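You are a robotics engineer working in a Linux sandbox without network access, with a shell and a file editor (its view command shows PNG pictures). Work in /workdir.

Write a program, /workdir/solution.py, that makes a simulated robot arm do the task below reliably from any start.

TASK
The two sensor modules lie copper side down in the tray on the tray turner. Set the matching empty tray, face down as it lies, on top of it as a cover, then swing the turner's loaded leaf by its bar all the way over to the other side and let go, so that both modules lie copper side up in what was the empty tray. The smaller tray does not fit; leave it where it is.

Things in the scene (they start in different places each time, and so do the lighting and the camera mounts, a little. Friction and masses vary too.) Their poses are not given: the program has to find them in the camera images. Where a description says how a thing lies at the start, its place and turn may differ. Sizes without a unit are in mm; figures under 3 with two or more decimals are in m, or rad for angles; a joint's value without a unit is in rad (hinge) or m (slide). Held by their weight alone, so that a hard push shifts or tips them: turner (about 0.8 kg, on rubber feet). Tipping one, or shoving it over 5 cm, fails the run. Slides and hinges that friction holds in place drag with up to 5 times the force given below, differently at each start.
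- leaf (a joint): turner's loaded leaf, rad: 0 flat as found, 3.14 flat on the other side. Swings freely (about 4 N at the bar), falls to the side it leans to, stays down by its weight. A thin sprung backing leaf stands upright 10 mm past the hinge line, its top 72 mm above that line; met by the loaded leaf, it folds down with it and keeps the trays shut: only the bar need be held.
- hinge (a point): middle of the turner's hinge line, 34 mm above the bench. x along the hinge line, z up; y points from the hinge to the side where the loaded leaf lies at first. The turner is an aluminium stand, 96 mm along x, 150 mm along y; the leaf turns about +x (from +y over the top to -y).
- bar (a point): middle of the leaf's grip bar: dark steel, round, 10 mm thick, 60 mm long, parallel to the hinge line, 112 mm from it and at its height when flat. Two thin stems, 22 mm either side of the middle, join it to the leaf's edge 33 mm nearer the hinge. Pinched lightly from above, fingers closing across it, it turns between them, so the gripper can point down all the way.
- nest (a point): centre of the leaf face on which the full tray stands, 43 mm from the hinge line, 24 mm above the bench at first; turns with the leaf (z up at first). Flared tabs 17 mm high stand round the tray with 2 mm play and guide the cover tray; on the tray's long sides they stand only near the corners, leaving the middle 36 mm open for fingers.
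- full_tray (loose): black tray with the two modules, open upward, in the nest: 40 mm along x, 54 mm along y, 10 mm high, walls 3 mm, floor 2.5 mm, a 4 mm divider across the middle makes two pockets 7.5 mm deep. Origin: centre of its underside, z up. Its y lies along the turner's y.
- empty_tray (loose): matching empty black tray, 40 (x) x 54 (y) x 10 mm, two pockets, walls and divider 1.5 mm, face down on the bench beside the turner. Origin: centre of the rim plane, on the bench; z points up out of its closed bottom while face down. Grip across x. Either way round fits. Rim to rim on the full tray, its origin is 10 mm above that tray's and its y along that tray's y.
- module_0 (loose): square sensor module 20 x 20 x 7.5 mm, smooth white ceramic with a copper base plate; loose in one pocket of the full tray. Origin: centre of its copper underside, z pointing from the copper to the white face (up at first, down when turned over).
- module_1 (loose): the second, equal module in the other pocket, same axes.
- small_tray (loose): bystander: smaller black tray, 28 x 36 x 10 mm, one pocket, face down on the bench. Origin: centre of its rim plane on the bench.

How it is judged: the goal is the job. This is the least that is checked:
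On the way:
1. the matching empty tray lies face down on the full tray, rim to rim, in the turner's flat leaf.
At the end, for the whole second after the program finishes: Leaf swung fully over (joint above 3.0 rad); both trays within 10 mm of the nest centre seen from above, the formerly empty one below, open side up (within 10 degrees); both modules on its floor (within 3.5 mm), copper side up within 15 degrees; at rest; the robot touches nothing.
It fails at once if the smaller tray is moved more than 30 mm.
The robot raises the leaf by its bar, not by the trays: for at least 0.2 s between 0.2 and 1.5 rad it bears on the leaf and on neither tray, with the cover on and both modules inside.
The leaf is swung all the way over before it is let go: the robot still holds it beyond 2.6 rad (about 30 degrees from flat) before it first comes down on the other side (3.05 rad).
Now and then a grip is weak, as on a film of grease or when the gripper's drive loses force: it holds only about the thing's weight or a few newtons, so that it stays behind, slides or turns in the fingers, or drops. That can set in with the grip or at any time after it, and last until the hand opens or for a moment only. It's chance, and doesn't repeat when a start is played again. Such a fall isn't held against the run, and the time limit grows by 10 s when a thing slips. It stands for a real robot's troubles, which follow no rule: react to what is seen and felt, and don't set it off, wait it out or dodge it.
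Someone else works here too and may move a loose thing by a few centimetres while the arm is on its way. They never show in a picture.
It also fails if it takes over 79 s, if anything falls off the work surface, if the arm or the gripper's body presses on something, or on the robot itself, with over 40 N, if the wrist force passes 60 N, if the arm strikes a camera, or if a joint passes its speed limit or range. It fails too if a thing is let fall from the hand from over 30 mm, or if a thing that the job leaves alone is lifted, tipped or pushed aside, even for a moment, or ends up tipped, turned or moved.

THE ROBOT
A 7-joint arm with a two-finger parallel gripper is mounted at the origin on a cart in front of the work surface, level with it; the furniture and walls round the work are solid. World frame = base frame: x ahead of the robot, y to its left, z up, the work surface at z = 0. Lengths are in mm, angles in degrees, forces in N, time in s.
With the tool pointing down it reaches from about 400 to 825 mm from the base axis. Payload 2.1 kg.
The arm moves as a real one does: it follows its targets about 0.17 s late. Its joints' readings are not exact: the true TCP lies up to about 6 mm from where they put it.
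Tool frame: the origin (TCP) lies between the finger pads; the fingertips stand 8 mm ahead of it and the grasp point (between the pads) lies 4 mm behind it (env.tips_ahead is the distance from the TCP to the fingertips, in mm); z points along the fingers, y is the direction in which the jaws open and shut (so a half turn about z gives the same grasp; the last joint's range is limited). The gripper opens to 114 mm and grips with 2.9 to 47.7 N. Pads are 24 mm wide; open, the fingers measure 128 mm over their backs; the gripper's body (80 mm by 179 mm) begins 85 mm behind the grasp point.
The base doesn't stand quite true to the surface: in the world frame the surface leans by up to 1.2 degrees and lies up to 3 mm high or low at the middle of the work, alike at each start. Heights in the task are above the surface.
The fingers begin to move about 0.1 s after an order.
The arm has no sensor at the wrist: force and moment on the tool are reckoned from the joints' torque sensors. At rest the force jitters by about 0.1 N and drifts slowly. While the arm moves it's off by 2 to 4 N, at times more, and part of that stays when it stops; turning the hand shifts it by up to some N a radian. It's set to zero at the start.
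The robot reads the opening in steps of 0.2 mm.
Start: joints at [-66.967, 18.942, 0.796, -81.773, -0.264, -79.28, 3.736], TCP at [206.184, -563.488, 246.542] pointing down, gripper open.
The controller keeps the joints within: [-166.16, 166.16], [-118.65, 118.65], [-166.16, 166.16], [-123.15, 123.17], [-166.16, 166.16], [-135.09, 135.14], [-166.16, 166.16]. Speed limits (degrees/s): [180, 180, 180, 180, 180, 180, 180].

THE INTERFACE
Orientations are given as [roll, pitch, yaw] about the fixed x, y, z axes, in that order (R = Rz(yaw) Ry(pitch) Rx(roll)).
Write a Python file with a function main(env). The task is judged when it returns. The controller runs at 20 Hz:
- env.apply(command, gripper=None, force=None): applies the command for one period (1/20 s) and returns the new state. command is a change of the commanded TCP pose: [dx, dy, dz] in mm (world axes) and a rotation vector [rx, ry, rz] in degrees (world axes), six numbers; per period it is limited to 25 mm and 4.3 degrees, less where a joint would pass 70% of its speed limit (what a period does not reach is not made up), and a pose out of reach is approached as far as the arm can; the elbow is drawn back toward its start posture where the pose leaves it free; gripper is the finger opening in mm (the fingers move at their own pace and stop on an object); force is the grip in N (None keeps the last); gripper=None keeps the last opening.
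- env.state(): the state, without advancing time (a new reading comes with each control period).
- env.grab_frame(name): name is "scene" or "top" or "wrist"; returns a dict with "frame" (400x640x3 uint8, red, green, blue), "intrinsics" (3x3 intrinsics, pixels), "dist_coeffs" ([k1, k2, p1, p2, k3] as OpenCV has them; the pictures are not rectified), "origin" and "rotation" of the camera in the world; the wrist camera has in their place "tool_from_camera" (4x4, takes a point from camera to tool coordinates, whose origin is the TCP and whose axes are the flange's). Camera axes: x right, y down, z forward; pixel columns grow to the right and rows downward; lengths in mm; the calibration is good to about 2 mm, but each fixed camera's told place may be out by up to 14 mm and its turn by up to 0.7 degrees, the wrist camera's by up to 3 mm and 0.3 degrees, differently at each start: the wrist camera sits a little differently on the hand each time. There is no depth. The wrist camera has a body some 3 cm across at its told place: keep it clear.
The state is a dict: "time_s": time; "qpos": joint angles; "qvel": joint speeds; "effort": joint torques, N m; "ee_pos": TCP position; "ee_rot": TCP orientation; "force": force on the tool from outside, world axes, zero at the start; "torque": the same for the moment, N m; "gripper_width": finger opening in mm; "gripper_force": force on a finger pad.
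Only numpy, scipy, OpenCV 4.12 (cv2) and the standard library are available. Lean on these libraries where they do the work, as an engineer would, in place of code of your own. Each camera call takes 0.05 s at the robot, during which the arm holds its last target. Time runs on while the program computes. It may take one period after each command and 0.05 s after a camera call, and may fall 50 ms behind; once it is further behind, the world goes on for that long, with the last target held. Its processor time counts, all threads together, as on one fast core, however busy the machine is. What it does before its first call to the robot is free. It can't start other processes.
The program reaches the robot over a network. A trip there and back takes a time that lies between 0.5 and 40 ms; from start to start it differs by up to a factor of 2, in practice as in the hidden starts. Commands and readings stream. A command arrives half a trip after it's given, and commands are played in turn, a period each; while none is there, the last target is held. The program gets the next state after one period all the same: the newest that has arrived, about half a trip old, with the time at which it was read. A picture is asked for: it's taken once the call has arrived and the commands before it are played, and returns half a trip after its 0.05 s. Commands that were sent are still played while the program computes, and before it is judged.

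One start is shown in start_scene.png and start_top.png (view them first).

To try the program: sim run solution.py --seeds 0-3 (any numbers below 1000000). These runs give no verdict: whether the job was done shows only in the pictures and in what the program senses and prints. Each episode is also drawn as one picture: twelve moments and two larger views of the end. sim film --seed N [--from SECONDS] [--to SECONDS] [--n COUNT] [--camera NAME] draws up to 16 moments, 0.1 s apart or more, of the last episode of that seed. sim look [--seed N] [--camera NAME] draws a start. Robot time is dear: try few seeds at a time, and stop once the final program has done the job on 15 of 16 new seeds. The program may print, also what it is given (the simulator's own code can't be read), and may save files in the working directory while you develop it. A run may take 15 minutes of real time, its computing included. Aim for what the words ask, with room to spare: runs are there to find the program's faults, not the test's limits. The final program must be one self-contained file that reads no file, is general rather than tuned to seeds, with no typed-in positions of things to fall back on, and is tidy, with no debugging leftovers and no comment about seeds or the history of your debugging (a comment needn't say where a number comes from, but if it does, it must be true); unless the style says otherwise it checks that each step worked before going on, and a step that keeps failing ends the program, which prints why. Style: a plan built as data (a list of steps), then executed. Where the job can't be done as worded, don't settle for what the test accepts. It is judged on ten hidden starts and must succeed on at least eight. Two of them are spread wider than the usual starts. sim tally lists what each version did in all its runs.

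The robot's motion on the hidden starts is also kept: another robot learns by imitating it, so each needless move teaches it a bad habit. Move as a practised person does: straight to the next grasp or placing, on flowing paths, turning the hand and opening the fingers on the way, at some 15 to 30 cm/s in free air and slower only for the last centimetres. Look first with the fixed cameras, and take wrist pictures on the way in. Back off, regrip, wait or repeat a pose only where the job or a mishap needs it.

View /workdir/start_scene.png

View /workdir/start_top.png

```bash
cd /workdir; ls -la; sim --help; sim run --help; sim look --help; sim film --help; nproc; python3 -V
```

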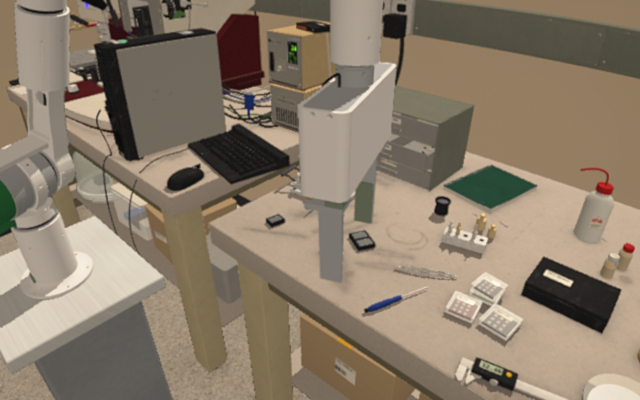

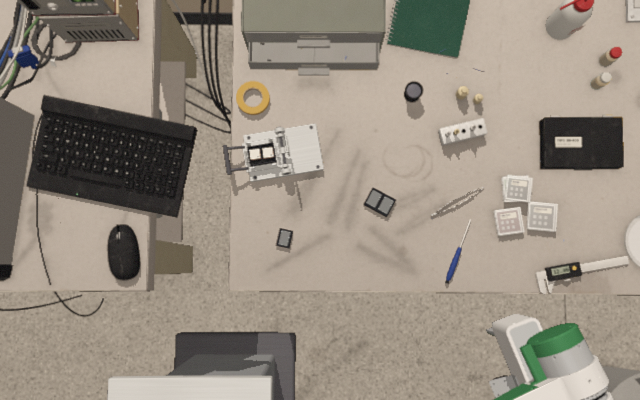

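```text
total 696
drwxr-xr-x  3 agent agent   4096 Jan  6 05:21 .
drwxr-xr-x 23 root  root    4096 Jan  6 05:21 ..
drwxr-xr-x  2 agent agent   4096 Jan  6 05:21 pics
-rw-r--r--  1 agent agent 325133 Jan  1  1970 start_scene.png
-rw-r--r--  1 agent agent 370602 Jan  1  1970 start_top.png
usage: sim [-h] {run,look,film,tally} ...

positional arguments:
  {run,look,film,tally}

options:
  -h, --help            show this help message and exit
usage: sim run [-h] [--seeds SEEDS] [--film] program

positional arguments:
  program

options:
  -h, --help     show this help message and exit
  --seeds SEEDS
  --film
usage: sim look [-h] [--seed SEED] [--camera CAMERA]

options:
  -h, --help       show this help message and exit
  --seed SEED
  --camera CAMERA
usage: sim film [-h] [--seed SEED] [--from START] [--to STOP] [--n N]
                [--camera CAMERA]

options:
  -h, --help       show this help message and exit
  --seed SEED
  --from START
  --to STOP
  --n N
  --camera CAMERA
4
Python 3.13.15
```

```bash
cd /workdir; mkdir -p d; cat > grab.py <<'E'
import numpy as np, pickle, time, os
def main(env):
    s=env.state(); print(s, env.tips_ahead, [a for a in dir(env) if not a.startswith('__')])
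    o={n:env.grab_frame(n) for n in ('scene','top','wrist')}
    for n in o: print(n,{k:np.round(v,3).tolist() for k,v in o[n].items() if k!='frame'})
    o['s']=s
    pickle.dump(o,open('/workdir/d/g_%d.pkl'%(time.time()*1000),'wb'))
E
time sim run grab.py --seeds 0-1; ls d pics; sim look --seed 2 --camera top; sim tally
```

```text
seed 0: ran (1.53 s)
  peaks (forces smoothed over 0.04 s; joint_speed as a share of its limit): {'wrist_N': 0.15, 'joint_speed': 0.0}
  printed:
    {'time_s': 0.0, 'qpos': array([-66.90616266,  18.9417842 ,   0.98947363, -82.0173153 ,
            -0.26523518, -79.27934523,   3.8117463 ]), 'qvel': array([-0.24358868, -0.0997037 , -0.16738965, -0.01905845,  0.07134365,
            0.20557626,  0.23089264]), 'effort': array([-1.20865873e-01, -2.36532324e+01, -9.26409245e-01,  1.00974339e+01,
           -5.81354879e-01, -2.60958680e-01,  1.19387832e-02]), 'ee_pos': array([ 207.90751557, -561.19163594,  244.54795871]), 'ee_rot': array([-179.95502434,    0.23917235,  -69.73137645]), 'force': array([0., 0., 0.]), 'torque': array([-0.00172107, -0.00111325, -0.00258876]), 'gripper_force': 0.0, 'gripper_width': 113.62799999999999} 8.0 ['Unreachable', 'apply', 'grab_frame', 'state', 'tips_ahead']
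    scene {'intrinsics': [[437.523, 0.0, 320.122], [0.0, 437.523, 206.259], [0.0, 0.0, 1.0]], 'dist_coeffs': [-0.099, 0.0, 0.0, 0.0, 0.0], 'origin': [-127.02, -825.713, 551.937], 'rotation': [-120.675, 2.644, -49.511]}
    top {'intrinsics': [[681.25, 0.0, 316.846], [0.0, 681.25, 200.5], [0.0, 0.0, 1.0]], 'dist_coeffs': [0.093, 0.0, 0.0, 0.0, 0.0], 'origin': [387.239, -245.397, 1363.143], 'rotation': [-174.017, 0.702, -90.174]}
    wrist {'intrinsics': [[321.516, 0.0, 318.696], [0.0, 321.516, 202.726], [0.0, 0.0, 1.0]], 'dist_coeffs': [-0.058, 0.0, 0.0, 0.0, 0.0], 'tool_from_camera': [[-0.001, -0.971, -0.24, 70.683], [1.0, -0.001, 0.001, -0.659], [-0.002, -0.24, 0.971, -170.346], [0.0, 0.0, 0.0, 1.0]]}
seed 1: ran (1.53 s)
  peaks (forces smoothed over 0.04 s; joint_speed as a share of its limit): {'wrist_N': 0.15, 'joint_speed': 0.0}
  printed:
    {'time_s': 0.0, 'qpos': array([-66.90551773,  18.94237525,   0.98857421, -82.01795726,
            -0.26505299, -79.27763934,   3.81047154]), 'qvel': array([-0.21090477, -0.01669829,  0.25903538,  0.17429793,  0.09939974,
            0.03592127,  0.29492637]), 'effort': array([-1.19121422e-01, -2.36402520e+01, -9.20169109e-01,  1.01128856e+01,
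           -5.69792132e-01, -2.55973309e-01,  1.17355455e-02]), 'ee_pos': array([ 207.90847587, -561.19600537,  244.53717409]), 'ee_rot': array([-179.95509002,    0.23869768,  -69.7303406 ]), 'force': array([0., 0., 0.]), 'torque': array([ 0.00255461, -0.00584484,  0.00172925]), 'gripper_force': 0.0, 'gripper_width': 113.62799999999999} 8.0 ['Unreachable', 'apply', 'grab_frame', 'state', 'tips_ahead']
    scene {'intrinsics': [[437.523, 0.0, 320.122], [0.0, 437.523, 206.259], [0.0, 0.0, 1.0]], 'dist_coeffs': [-0.099, 0.0, 0.0, 0.0, 0.0], 'origin': [-107.399, -804.926, 547.18], 'rotation': [-120.277, 0.962, -48.888]}
    top {'intrinsics': [[681.25, 0.0, 316.846], [0.0, 681.25, 200.5], [0.0, 0.0, 1.0]], 'dist_coeffs': [0.093, 0.0, 0.0, 0.0, 0.0], 'origin': [377.097, -252.921, 1352.228], 'rotation': [-175.398, 0.783, -91.088]}
    wrist {'intrinsics': [[321.516, 0.0, 318.696], [0.0, 321.516, 202.726], [0.0, 0.0, 1.0]], 'dist_coeffs': [-0.058, 0.0, 0.0, 0.0, 0.0], 'tool_from_camera': [[-0.001, -0.971, -0.24, 70.684], [1.0, -0.001, 0.001, -0.661], [-0.002, -0.24, 0.971, -170.351], [0.0, 0.0, 0.0, 1.0]]}
2 run
d:
g_1799212913077.pkl
g_1799212913137.pkl

pics:
picture: /workdir/pics/look_1.png
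version 1, grab.py: 2 runs, on seeds 0-1; peak wrist force 0 N, highest fall 0 mm, largest shift of a thing to be left alone 0 mm
The program as it stands hasn't run.

real	0m5.358s
user	0m0.021s
sys	0m0.007s
```

```bash
cd /workdir; for s in 3 4 5 6 7 8 9 10 11 12 13; do sim look --seed $s --camera top; done; sim look --seed 3 --camera wrist; python3 -c "
import cv2,glob
for f in sorted(glob.glob('pics/*')): print(f,cv2.imread(f).shape)"
```

View /workdir/pics/look_1.png

```text
picture: /workdir/pics/look_2.png
picture: /workdir/pics/look_3.png
picture: /workdir/pics/look_4.png
picture: /workdir/pics/look_5.png
picture: /workdir/pics/look_6.png
picture: /workdir/pics/look_7.png
picture: /workdir/pics/look_8.png
picture: /workdir/pics/look_9.png
picture: /workdir/pics/look_10.png
picture: /workdir/pics/look_11.png
picture: /workdir/pics/look_12.png
picture: /workdir/pics/look_13.png
pics/look_1.png (400, 640, 3)
pics/look_10.png (400, 640, 3)
pics/look_11.png (400, 640, 3)
pics/look_12.png (400, 640, 3)
pics/look_13.png (400, 640, 3)
pics/look_2.png (400, 640, 3)
pics/look_3.png (400, 640, 3)
pics/look_4.png (400, 640, 3)
pics/look_5.png (400, 640, 3)
pics/look_6.png (400, 640, 3)
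pics/look_7.png (400, 640, 3)
pics/look_8.png (400, 640, 3)
pics/look_9.png (400, 640, 3)
```

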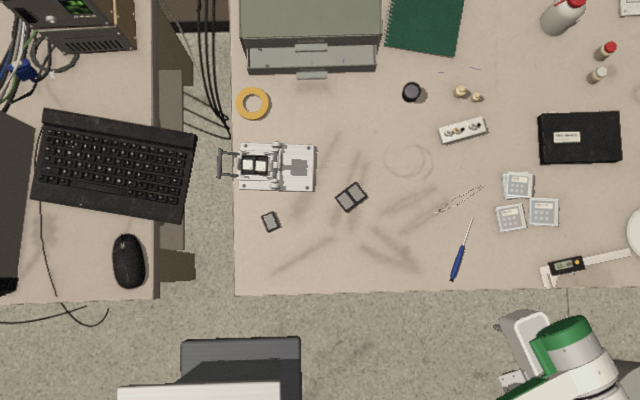

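```bash
cd /workdir; python3 -c "
import cv2,numpy as np
ims=[cv2.resize(cv2.imread(f'pics/look_{i}.png')[70:300,190:450],None,fx=2,fy=2,interpolation=cv2.INTER_CUBIC) for i in range(1,13)]
cv2.imwrite('d/m.png',np.vstack([np.hstack(ims[i:i+4]) for i in (0,4,8)]))"
```

View /workdir/d/m.png

View /workdir/pics/look_13.png

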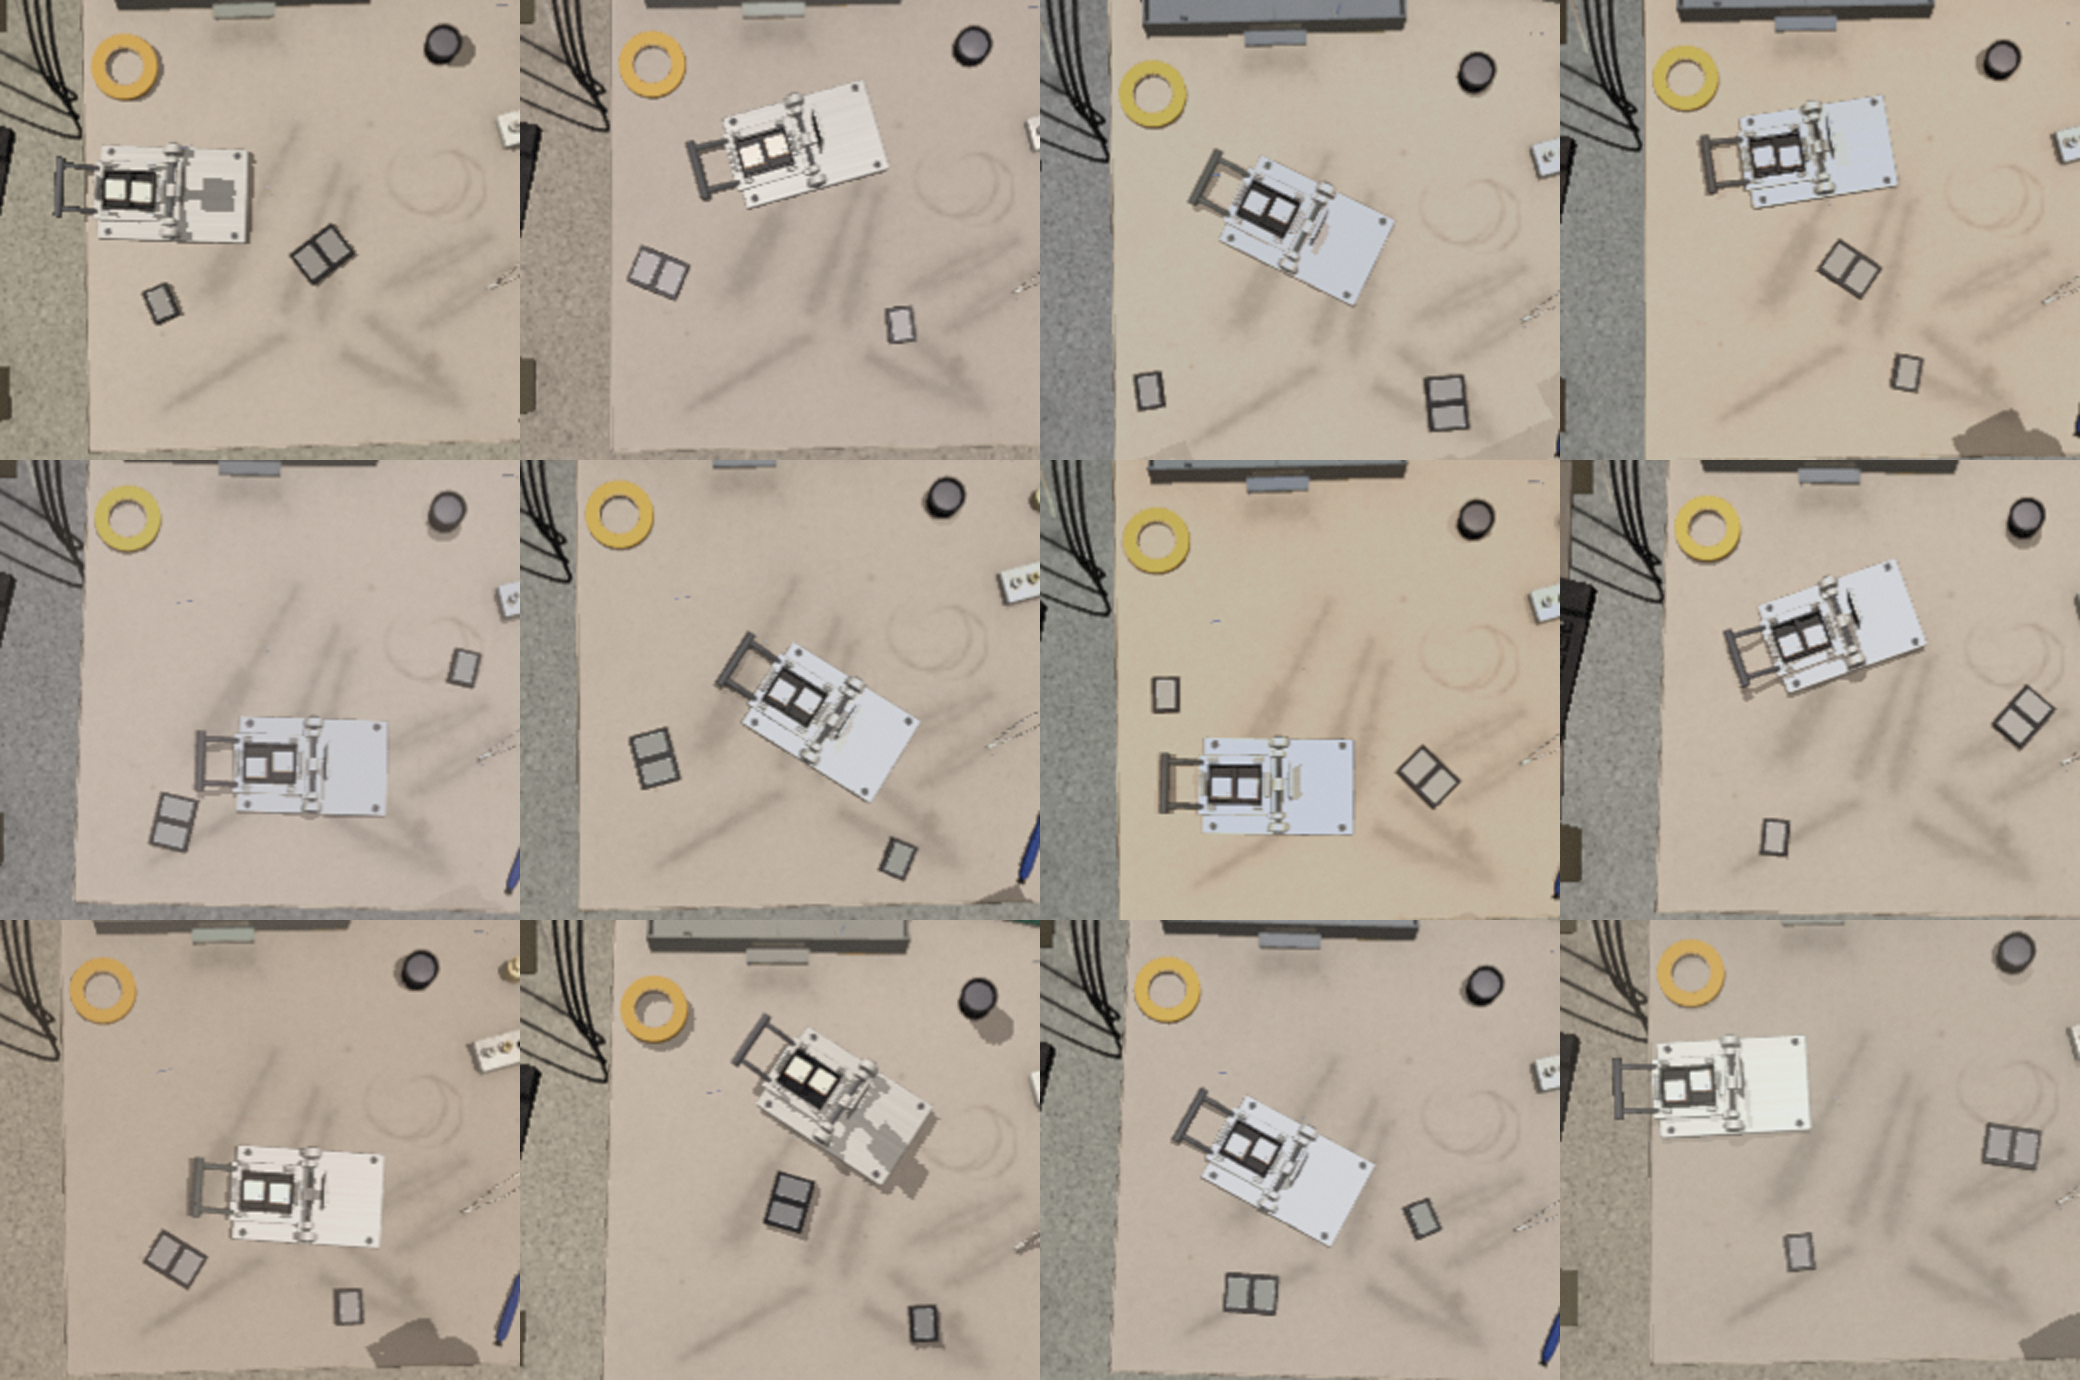

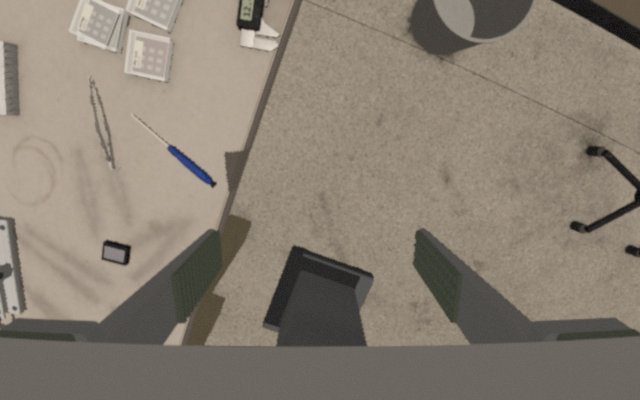

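```bash
cd /workdir; cat > t0.py <<'E'
import pickle,glob,cv2,numpy as np
from scipy.spatial.transform import Rotation as R
for f in sorted(glob.glob('d/g_*.pkl')):
    o=pickle.load(open(f,'rb'))['top']
    K=np.array(o['intrinsics']);D=np.array(o['dist_coeffs']);Rw=R.from_euler('xyz',o['rotation'],degrees=True).as_matrix()
    xs,ys=np.meshgrid(800-np.arange(500.),50-np.arange(550.),indexing='ij')
    P=(np.stack([xs,ys,0*xs+20],-1).reshape(-1,3)-o['origin'])@Rw
    uv=cv2.projectPoints(P,np.zeros(3),np.zeros(3),K,D)[0].reshape(500,550,2).astype('f4')
    cv2.imwrite(f[:-4]+'.png',cv2.remap(o['frame'][...,::-1].copy(),uv,None,cv2.INTER_CUBIC))
cv2.imwrite('d/m.png',np.hstack([cv2.imread(f) for f in sorted(glob.glob('d/g_*.png'))]))
E
python3 t0.py
```

View /workdir/d/m.png

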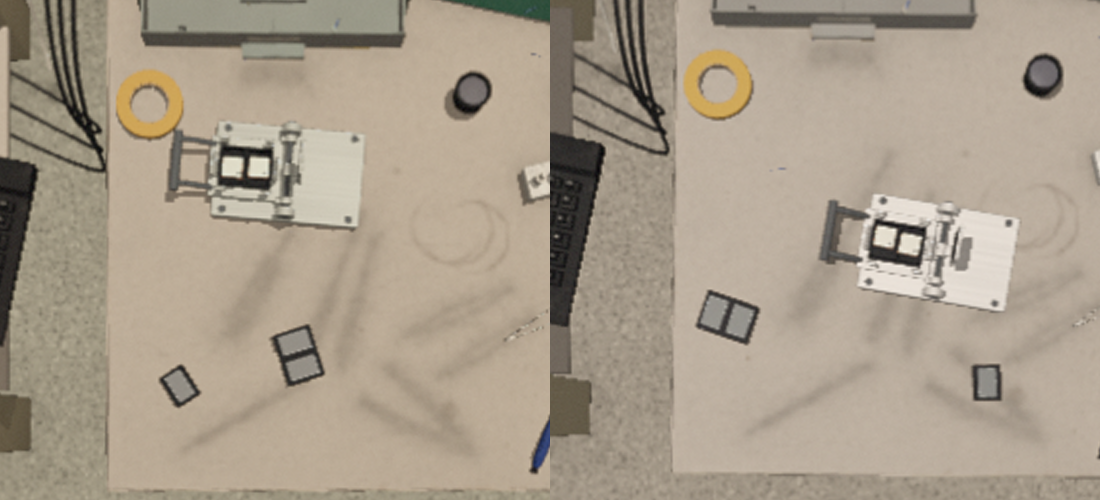

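```bash
cd /workdir; cat > ex1.py <<'E'
import numpy as np, pickle
from scipy.spatial.transform import Rotation as R
def main(env):
    s=env.state(); p=np.array(s['ee_pos']); r=R.from_euler('xyz',s['ee_rot'],degrees=True)
    log=[];pics=[]
    def snap(tag):
        a=env.state(); f=env.grab_frame('wrist'); b=env.state(); pics.append((tag,a,f,b,len(log)))
    def go(q,yaw,T,g,shots=(),pitch=0):
        nonlocal p,r
        r1=R.from_euler('xyz',[180,pitch,yaw],degrees=True); p0=p.copy(); r0=r; rv=(r1*r0.inv()).as_rotvec(); n=int(T*20)
        for i in range(1,n+11):
            u=min(1,i/n); u=u*u*(3-2*u)
            pn=p0+(np.array(q)-p0)*u; rn=R.from_rotvec(rv*u)*r0
            s=env.apply(np.r_[pn-p,(rn*r.inv()).as_rotvec(degrees=True)],gripper=g); p,r=pn,rn
            log.append((p.copy(),r.as_euler('xyz',degrees=True),s))
            if i in shots: snap('mv')
        print(q,yaw,np.round(s['ee_pos'],2),np.round(s['ee_rot'],2),np.round(s['force'],1),np.round(s['qpos']),s['gripper_width'],s['time_s'])
        snap('still')
    go([445,-248,130],17,2.2,60,(24,30,36,42))
    go([445,-248,40],17,0.8,60,(8,))
    go([560,-210,130],-95,2,40,(20,30))
    go([633,-194,80],-95,1,40)
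    go([639,-125,80],-5,1.6,30)
    go([629,-237,170],-5,1.2,10)
    go([633,-194,130],85,1.6,60)
    pics.append(('scene',env.grab_frame('scene'))); pics.append(('top',env.grab_frame('top')))
    pickle.dump((log,pics),open('/workdir/d/ex1.pkl','wb'))
E
sim run ex1.py --seeds 0; python3 -c "
import pickle,cv2,numpy as np
log,pics=pickle.load(open('d/ex1.pkl','rb'))
st=[p[2]['frame'] for p in pics if p[0]=='still']+[pics[-2][1]['frame'],pics[5][2]['frame']*0+pics[1][2]['frame']]
cv2.imwrite('d/m.png',np.vstack([np.hstack(st[i:i+3]) for i in (0,3,6)])[...,::-1])
for p in pics[:-2]: print(p[0],p[1]['time_s'],p[3]['time_s'],log[p[4]][2]['time_s'] if p[4]<len(log) else 0,p[1]['ee_pos'],p[3]['ee_pos'])
for l in log[:56]: print(l[2]['time_s'],l[0].round(1),l[2]['ee_pos'].round(1),l[2]['force'].round(1),l[2]['gripper_width'])
"
```

View /workdir/d/m.png

```text
seed 0: ran (16.48 s)
  peaks (forces smoothed over 0.04 s; joint_speed as a share of its limit): {'wrist_N': 2.02, 'joint_speed': 0.47}
  printed:
    [445, -248, 130] 17 [ 442.03 -249.61  131.16] [-1.7994e+02 -1.1000e-01  1.6860e+01] [-10.3  -6.3  -0.7] [ -36.   12.   12. -107.   -3.  -62.  -40.] 59.976 3.0167
    [445, -248, 40] 17 [ 442.3  -249.88   41.55] [-1.7999e+02 -1.7000e-01  1.6840e+01] [-10.2  -6.1  -0.5] [ -30.   19.    6. -111.   -2.  -50.  -40.] 59.976 4.475
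    [560, -210, 130] -95 [ 558.58 -211.92  130.39] [179.82  -0.24 -95.19] [ 2.2 -0.5 -0.9] [-10.  25.  -9. -90.   4. -66.  75.] 39.984 7.2167
    [633, -194, 80] -95 [ 631.47 -196.58   81.98] [179.97  -0.26 -95.18] [ 3.  -1.3  0. ] [-12.  33.  -3. -83.   2. -64.  80.] 39.984 8.8
    [639, -125, 80] -5 [ 636.48 -127.3    81.22] [ 1.7997e+02 -1.5000e-01 -5.0900e+00] [-8.9 -3.4 -0.4] [-17.  30.  12. -88.  -7. -63.   2.] 29.988 10.9833
    [629, -237, 170] -5 [ 626.81 -238.94  173.5 ] [179.95  -0.27  -5.15] [-8.6 -2.4 -0.7] [-22.  28.   7. -77.  -3. -74. -10.] 9.996 12.7667
    [633, -194, 130] 85 [ 630.66 -196.77  130.96] [-179.93   -0.25   84.77] [ -6.8 -16.6  -0.7] [-25.  28.  16. -84.  -8. -69. -93.] 59.976 14.9417
seed 0 drawn, picture: /workdir/pics/film_3_0.png
1 run
mv 1.1917 1.2667 1.3167 [ 312.75731869 -424.30557949  196.10391718] [ 324.99405116 -407.95177896  190.33417485]
mv 1.5667 1.65 1.7 [ 356.25409259 -361.08386233  172.67322289] [ 369.80098982 -344.23392279  166.90940484]
mv 1.95 2.0333 2.0833 [ 398.43941005 -306.65900609  153.7091695 ] [ 409.60630384 -292.95224818  149.56662013]
mv 2.3333 2.4167 2.4667 [ 428.90312726 -267.67922446  137.96586229] [ 434.8693078  -260.51819647  135.41103108]
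still 3.0167 3.0917 3.1417 [ 442.025686   -249.60593475  131.15858725] [ 442.40513511 -249.86493171  131.44020249]
mv 3.4917 3.575 3.625 [ 447.15186215 -251.82006619  115.07965597] [ 445.28840596 -250.88661292  102.94839828]
still 4.475 4.5583 4.6083 [ 442.29982728 -249.87631954   41.55425975] [ 441.85710237 -249.64629505   41.21822466]
mv 5.5583 5.6417 5.6917 [ 484.99772848 -236.33501223   74.39073031] [ 492.04194612 -234.03187519   79.7877956 ]
mv 6.1417 6.2167 6.2667 [ 526.80274318 -222.37157464  106.92618777] [ 532.41195357 -220.49089332  111.25629955]
still 7.2167 7.3 7.35 [ 558.58431357 -211.92132579  130.38676362] [ 558.92589061 -212.20175933  130.95708912]
still 8.8 8.8833 8.9333 [ 631.47228576 -196.58403112   81.9846825 ] [ 631.46830864 -196.47831826   81.85302915]
still 10.9833 11.0667 11.1167 [ 636.47780932 -127.30267883   81.21729738] [ 635.97941032 -127.13242951   81.15392415]
still 12.7667 12.8417 12.8917 [ 626.80814029 -238.93664705  173.5043921 ] [ 626.75688183 -239.00386635  173.07346353]
still 14.9417 15.025 0 [ 630.66013925 -196.76539065  130.96179434] [ 630.19257393 -196.37944461  130.77681372]
0.0417 [ 208.3 -560.7  244.4] [ 208.  -561.2  244.5] [ 0.5 -0.1  0. ] 113.62799999999999
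0.0917 [ 209.3 -559.3  243.9] [ 208.1 -561.1  244.5] [ 0.  -0.2  0.3] 113.62799999999999
0.1417 [ 211.1 -557.   243. ] [ 208.1 -561.1  244.7] [ 0.3  0.  -0.1] 112.608
0.1917 [ 213.4 -553.9  241.9] [ 207.9 -561.2  245.1] [-0.5 -0.   0.4] 108.11999999999999
0.2417 [ 216.4 -550.   240.4] [ 207.9 -561.1  245.3] [-0.9 -0.4 -0.3] 102.20400000000001
0.2917 [ 219.9 -545.3  238.7] [ 208.  -560.6  244.9] [-0.4 -2.  -0.5] 95.676
0.3417 [ 224.  -539.9  236.8] [ 208.2 -558.2  244.1] [-1.9 -1.5 -0.4] 88.94399999999999
0.3917 [ 228.6 -533.9  234.6] [ 210.2 -554.9  242.9] [-1.6 -0.9  0.6] 82.21199999999999
0.4417 [ 233.6 -527.2  232.1] [ 213.9 -550.6  241.4] [-2.  -1.  -0.6] 75.48
0.4917 [ 239.1 -520.   229.5] [ 219.1 -545.3  239.6] [-2.3 -0.1 -0.3] 68.748
0.5417 [ 245.  -512.3  226.6] [ 224.9 -539.2  237.5] [-2.7 -1.1 -0.3] 63.24
0.5917 [ 251.2 -504.   223.6] [ 230.3 -532.8  235.3] [-2.   0.2 -1.7] 61.199999999999996
0.6417 [ 257.8 -495.3  220.5] [ 235.7 -525.9  232.9] [-2.3 -0.1  0.5] 60.384
0.6917 [ 264.6 -486.2  217.1] [ 241.2 -518.7  230.3] [-3.6  0.1 -0.3] 60.18
0.7417 [ 271.8 -476.8  213.7] [ 246.8 -511.   227.4] [-3.3 -0.1 -0.6] 59.976
0.7917 [ 279.2 -467.1  210.1] [ 252.9 -502.8  224.4] [-3.5  0.4 -0. ] 59.976
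0.8417 [ 286.7 -457.1  206.5] [ 259.7 -494.   221.3] [-3.9 -1.  -0.3] 59.976
0.8917 [ 294.5 -446.8  202.7] [ 266.8 -484.9  218. ] [-4.2 -0.  -1.7] 59.976
0.9417 [ 302.4 -436.4  198.9] [ 274.  -475.4  214.6] [-4.6 -1.6 -0.1] 59.976
0.9917 [ 310.3 -425.9  195.1] [ 281.4 -465.7  211. ] [-4.  -0.1 -0.8] 59.976
1.0417 [ 318.4 -415.3  191.2] [ 289.1 -455.6  207.4] [-6.2 -0.4  0.1] 59.976
1.0917 [ 326.5 -404.6  187.3] [ 296.8 -445.4  203.7] [-6.  -1.1 -0.3] 59.976
1.1417 [ 334.5 -393.9  183.4] [ 304.7 -434.9  199.9] [-6.1 -1.  -0.6] 59.976
1.1917 [ 342.6 -383.3  179.5] [ 312.8 -424.3  196.1] [-6.4 -0.7 -0.5] 59.976
1.3167 [ 350.6 -372.8  175.6] [ 332.9 -396.9  187.1] [-6.2  1.  -1.6] 59.976
1.3667 [ 358.4 -362.4  171.8] [ 336.8 -390.   184.8] [-7.9 -0.7 -0.8] 59.976
1.4167 [ 366.2 -352.1  168.1] [ 340.3 -384.1  182.3] [-8.3 -1.3 -0.6] 59.976
1.4667 [ 373.7 -342.1  164.4] [ 344.4 -378.2  179.3] [-8.2 -2.5  0. ] 59.976
1.5167 [ 381.1 -332.4  160.9] [ 349.  -371.2  176.2] [-9.7 -3.5  0.7] 59.976
1.5667 [ 388.3 -322.9  157.4] [ 356.3 -361.1  172.7] [-10.   -2.3  -0.7] 59.976
1.7 [ 395.1 -313.9  154.1] [ 378.2 -333.7  164. ] [-9.6 -2.8 -0.4] 59.976
1.75 [ 401.7 -305.2  150.9] [ 383.8 -328.4  162.1] [-8.6 -2.4 -1.6] 59.976
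1.8 [ 408.  -296.9  147.9] [ 387.5 -325.7  160.3] [-9.5 -4.5 -0.5] 59.976
1.85 [ 413.8 -289.2  145.1] [ 390.1 -321.4  158.3] [-9.4 -4.3 -0.4] 59.976
1.9 [ 419.3 -282.   142.4] [ 392.9 -315.4  156.3] [-10.3  -6.4  -0.2] 59.976
1.95 [ 424.3 -275.3  140. ] [ 398.4 -306.7  153.7] [-9.6 -3.6 -1.1] 59.976
2.0833 [ 428.9 -269.3  137.8] [ 416.6 -284.3  147.3] [-9.8 -3.3 -0.8] 59.976
2.1333 [ 433.  -263.9  135.8] [ 421.4 -281.3  145.7] [-10.5  -4.5  -1.4] 59.976
2.1833 [ 436.5 -259.2  134.1] [ 423.4 -278.8  144. ] [-10.7  -5.2  -0.1] 59.976
2.2333 [ 439.5 -255.3  132.7] [ 424.6 -275.3  142. ] [-11.9  -5.6  -0.5] 59.976
2.2833 [ 441.8 -252.2  131.5] [ 425.7 -271.3  140. ] [-11.4  -5.   -0. ] 59.976
2.3333 [ 443.6 -249.9  130.7] [ 428.9 -267.7  138. ] [-10.7  -6.2  -1.1] 59.976
2.4667 [ 444.6 -248.5  130.2] [ 438.3 -255.6  134.3] [-11.1  -6.4  -0.4] 59.976
2.5167 [ 445. -248.  130.] [ 442.3 -251.1  133.5] [-9.9 -5.  -0.7] 59.976
2.5667 [ 445. -248.  130.] [ 444.7 -251.   133.1] [-10.4  -6.9   0. ] 59.976
2.6167 [ 445. -248.  130.] [ 444.7 -249.8  132.4] [-10.3  -6.4  -0.6] 59.976
2.6667 [ 445. -248.  130.] [ 443.8 -248.9  132. ] [-10.3  -6.5  -0.6] 59.976
2.7167 [ 445. -248.  130.] [ 442.8 -248.6  131.6] [-10.5  -6.4  -1.1] 59.976
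2.7667 [ 445. -248.  130.] [ 442.  -248.5  131.2] [-10.2  -6.5  -0.8] 59.976
2.8167 [ 445. -248.  130.] [ 441.4 -248.6  130.8] [-10.3  -6.8  -0.5] 59.976
2.8667 [ 445. -248.  130.] [ 441.2 -248.7  130.6] [-10.8  -6.9  -0.4] 59.976
2.9167 [ 445. -248.  130.] [ 441.4 -249.   130.7] [-10.2  -6.4  -0.5] 59.976
2.9667 [ 445. -248.  130.] [ 441.7 -249.4  130.9] [-10.1  -6.2  -0.1] 59.976
3.0167 [ 445. -248.  130.] [ 442.  -249.6  131.2] [-10.3  -6.3  -0.7] 59.976
3.1417 [ 445. -248.  129.] [ 442.6 -250.   131.6] [-9.7 -6.5 -1.2] 59.976
3.1917 [ 445.  -248.   126.1] [ 442.8 -250.1  131.6] [-9.7 -6.5 -1.1] 59.976
```

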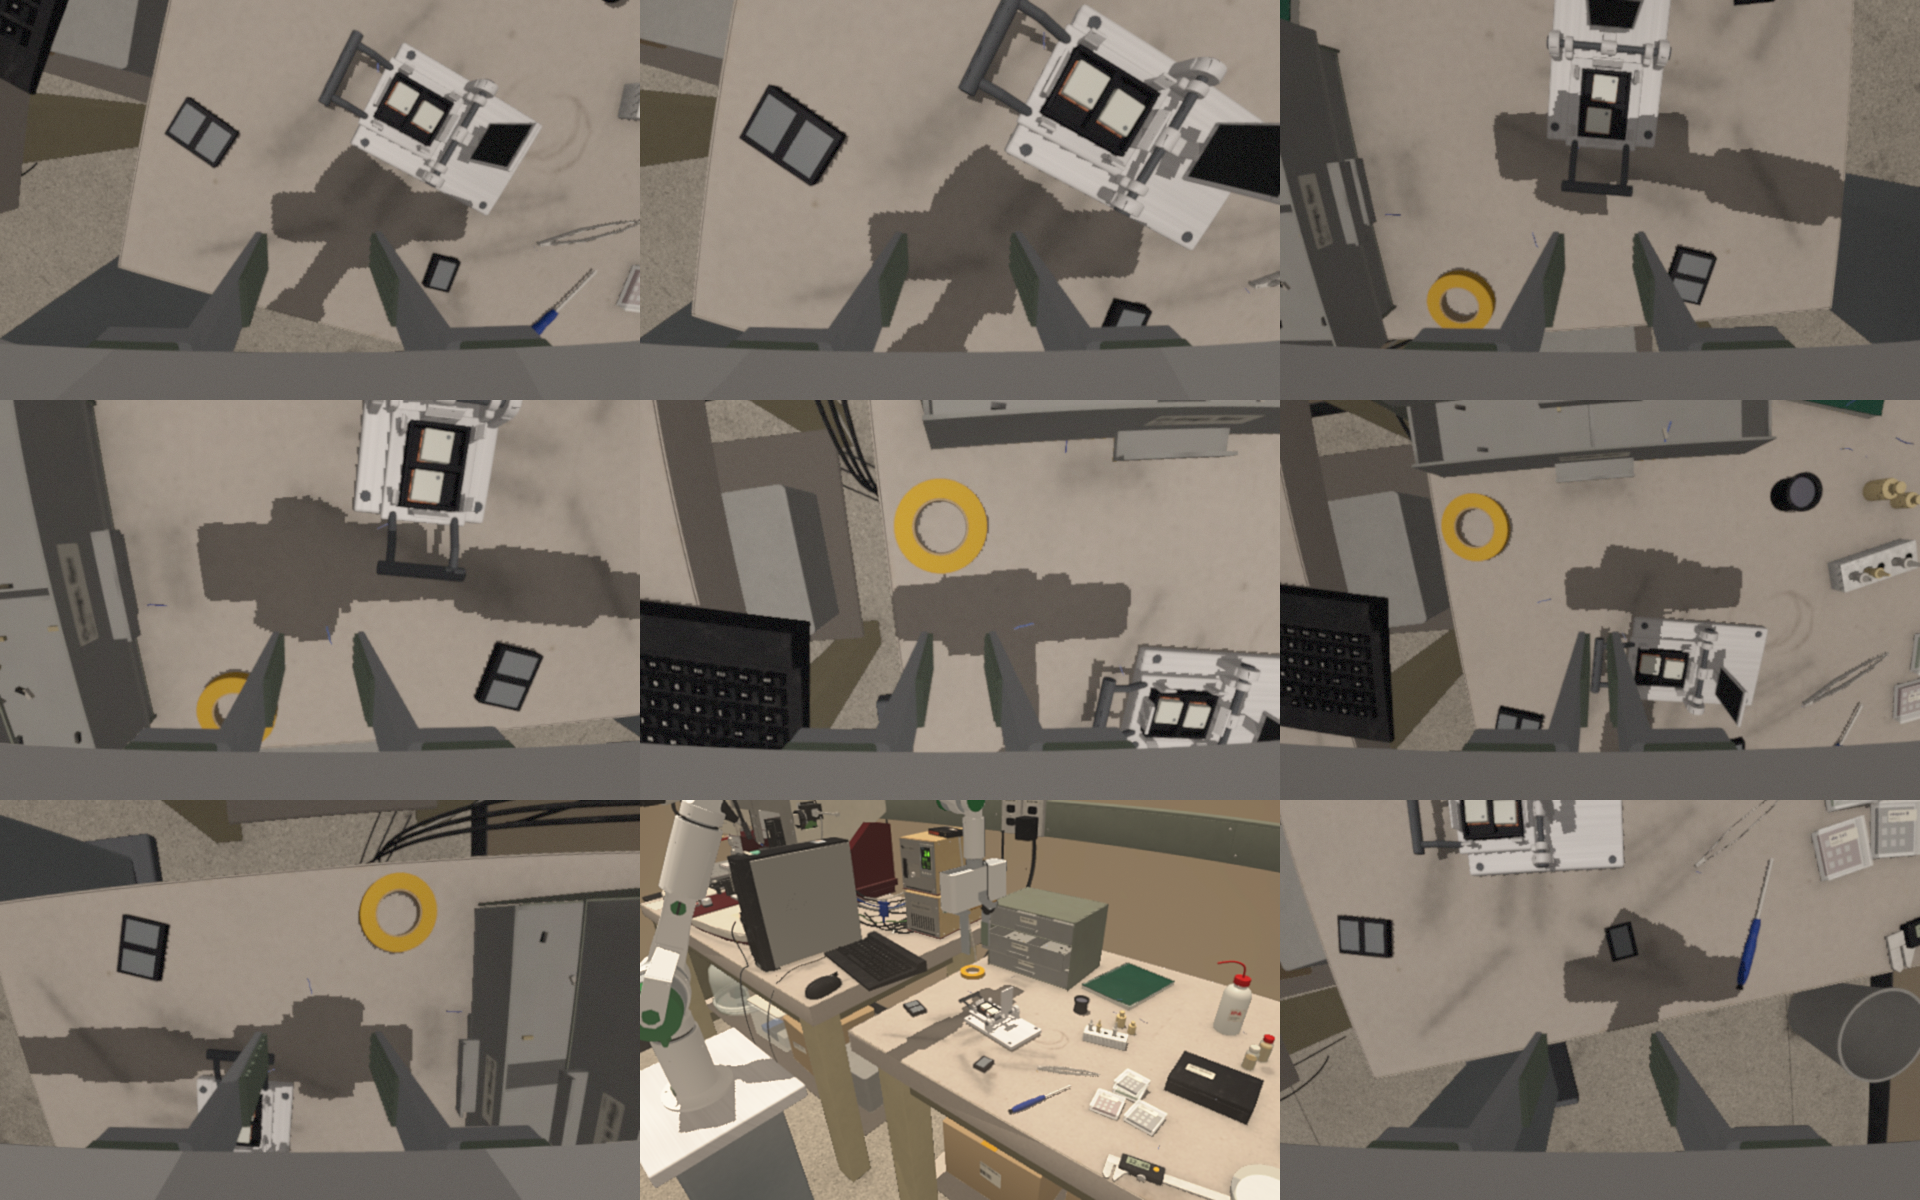

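```bash
cd /workdir; python3 -c "
import pickle,cv2,numpy as np
log,pics=pickle.load(open('d/ex1.pkl','rb'))
st=[p[2]['frame'] for p in pics if p[0]=='still']
z=lambda a,k:cv2.resize((255*(a/255.)**.7).astype('u1'),None,fx=k,fy=k,interpolation=cv2.INTER_CUBIC)[...,::-1]
cv2.imwrite('d/a.png',z(st[1][0:260,300:640],5))
cv2.imwrite('d/b.png',np.hstack([z(st[3][0:200,330:530],5),z(st[1][50:250,70:230],5)]))
cv2.imwrite('d/c.png',np.hstack([z(st[3][200:400,200:440],4),z(st[1][200:400,200:440],4)]))
"
```

View /workdir/d/a.png

View /workdir/d/b.png

View /workdir/d/c.png

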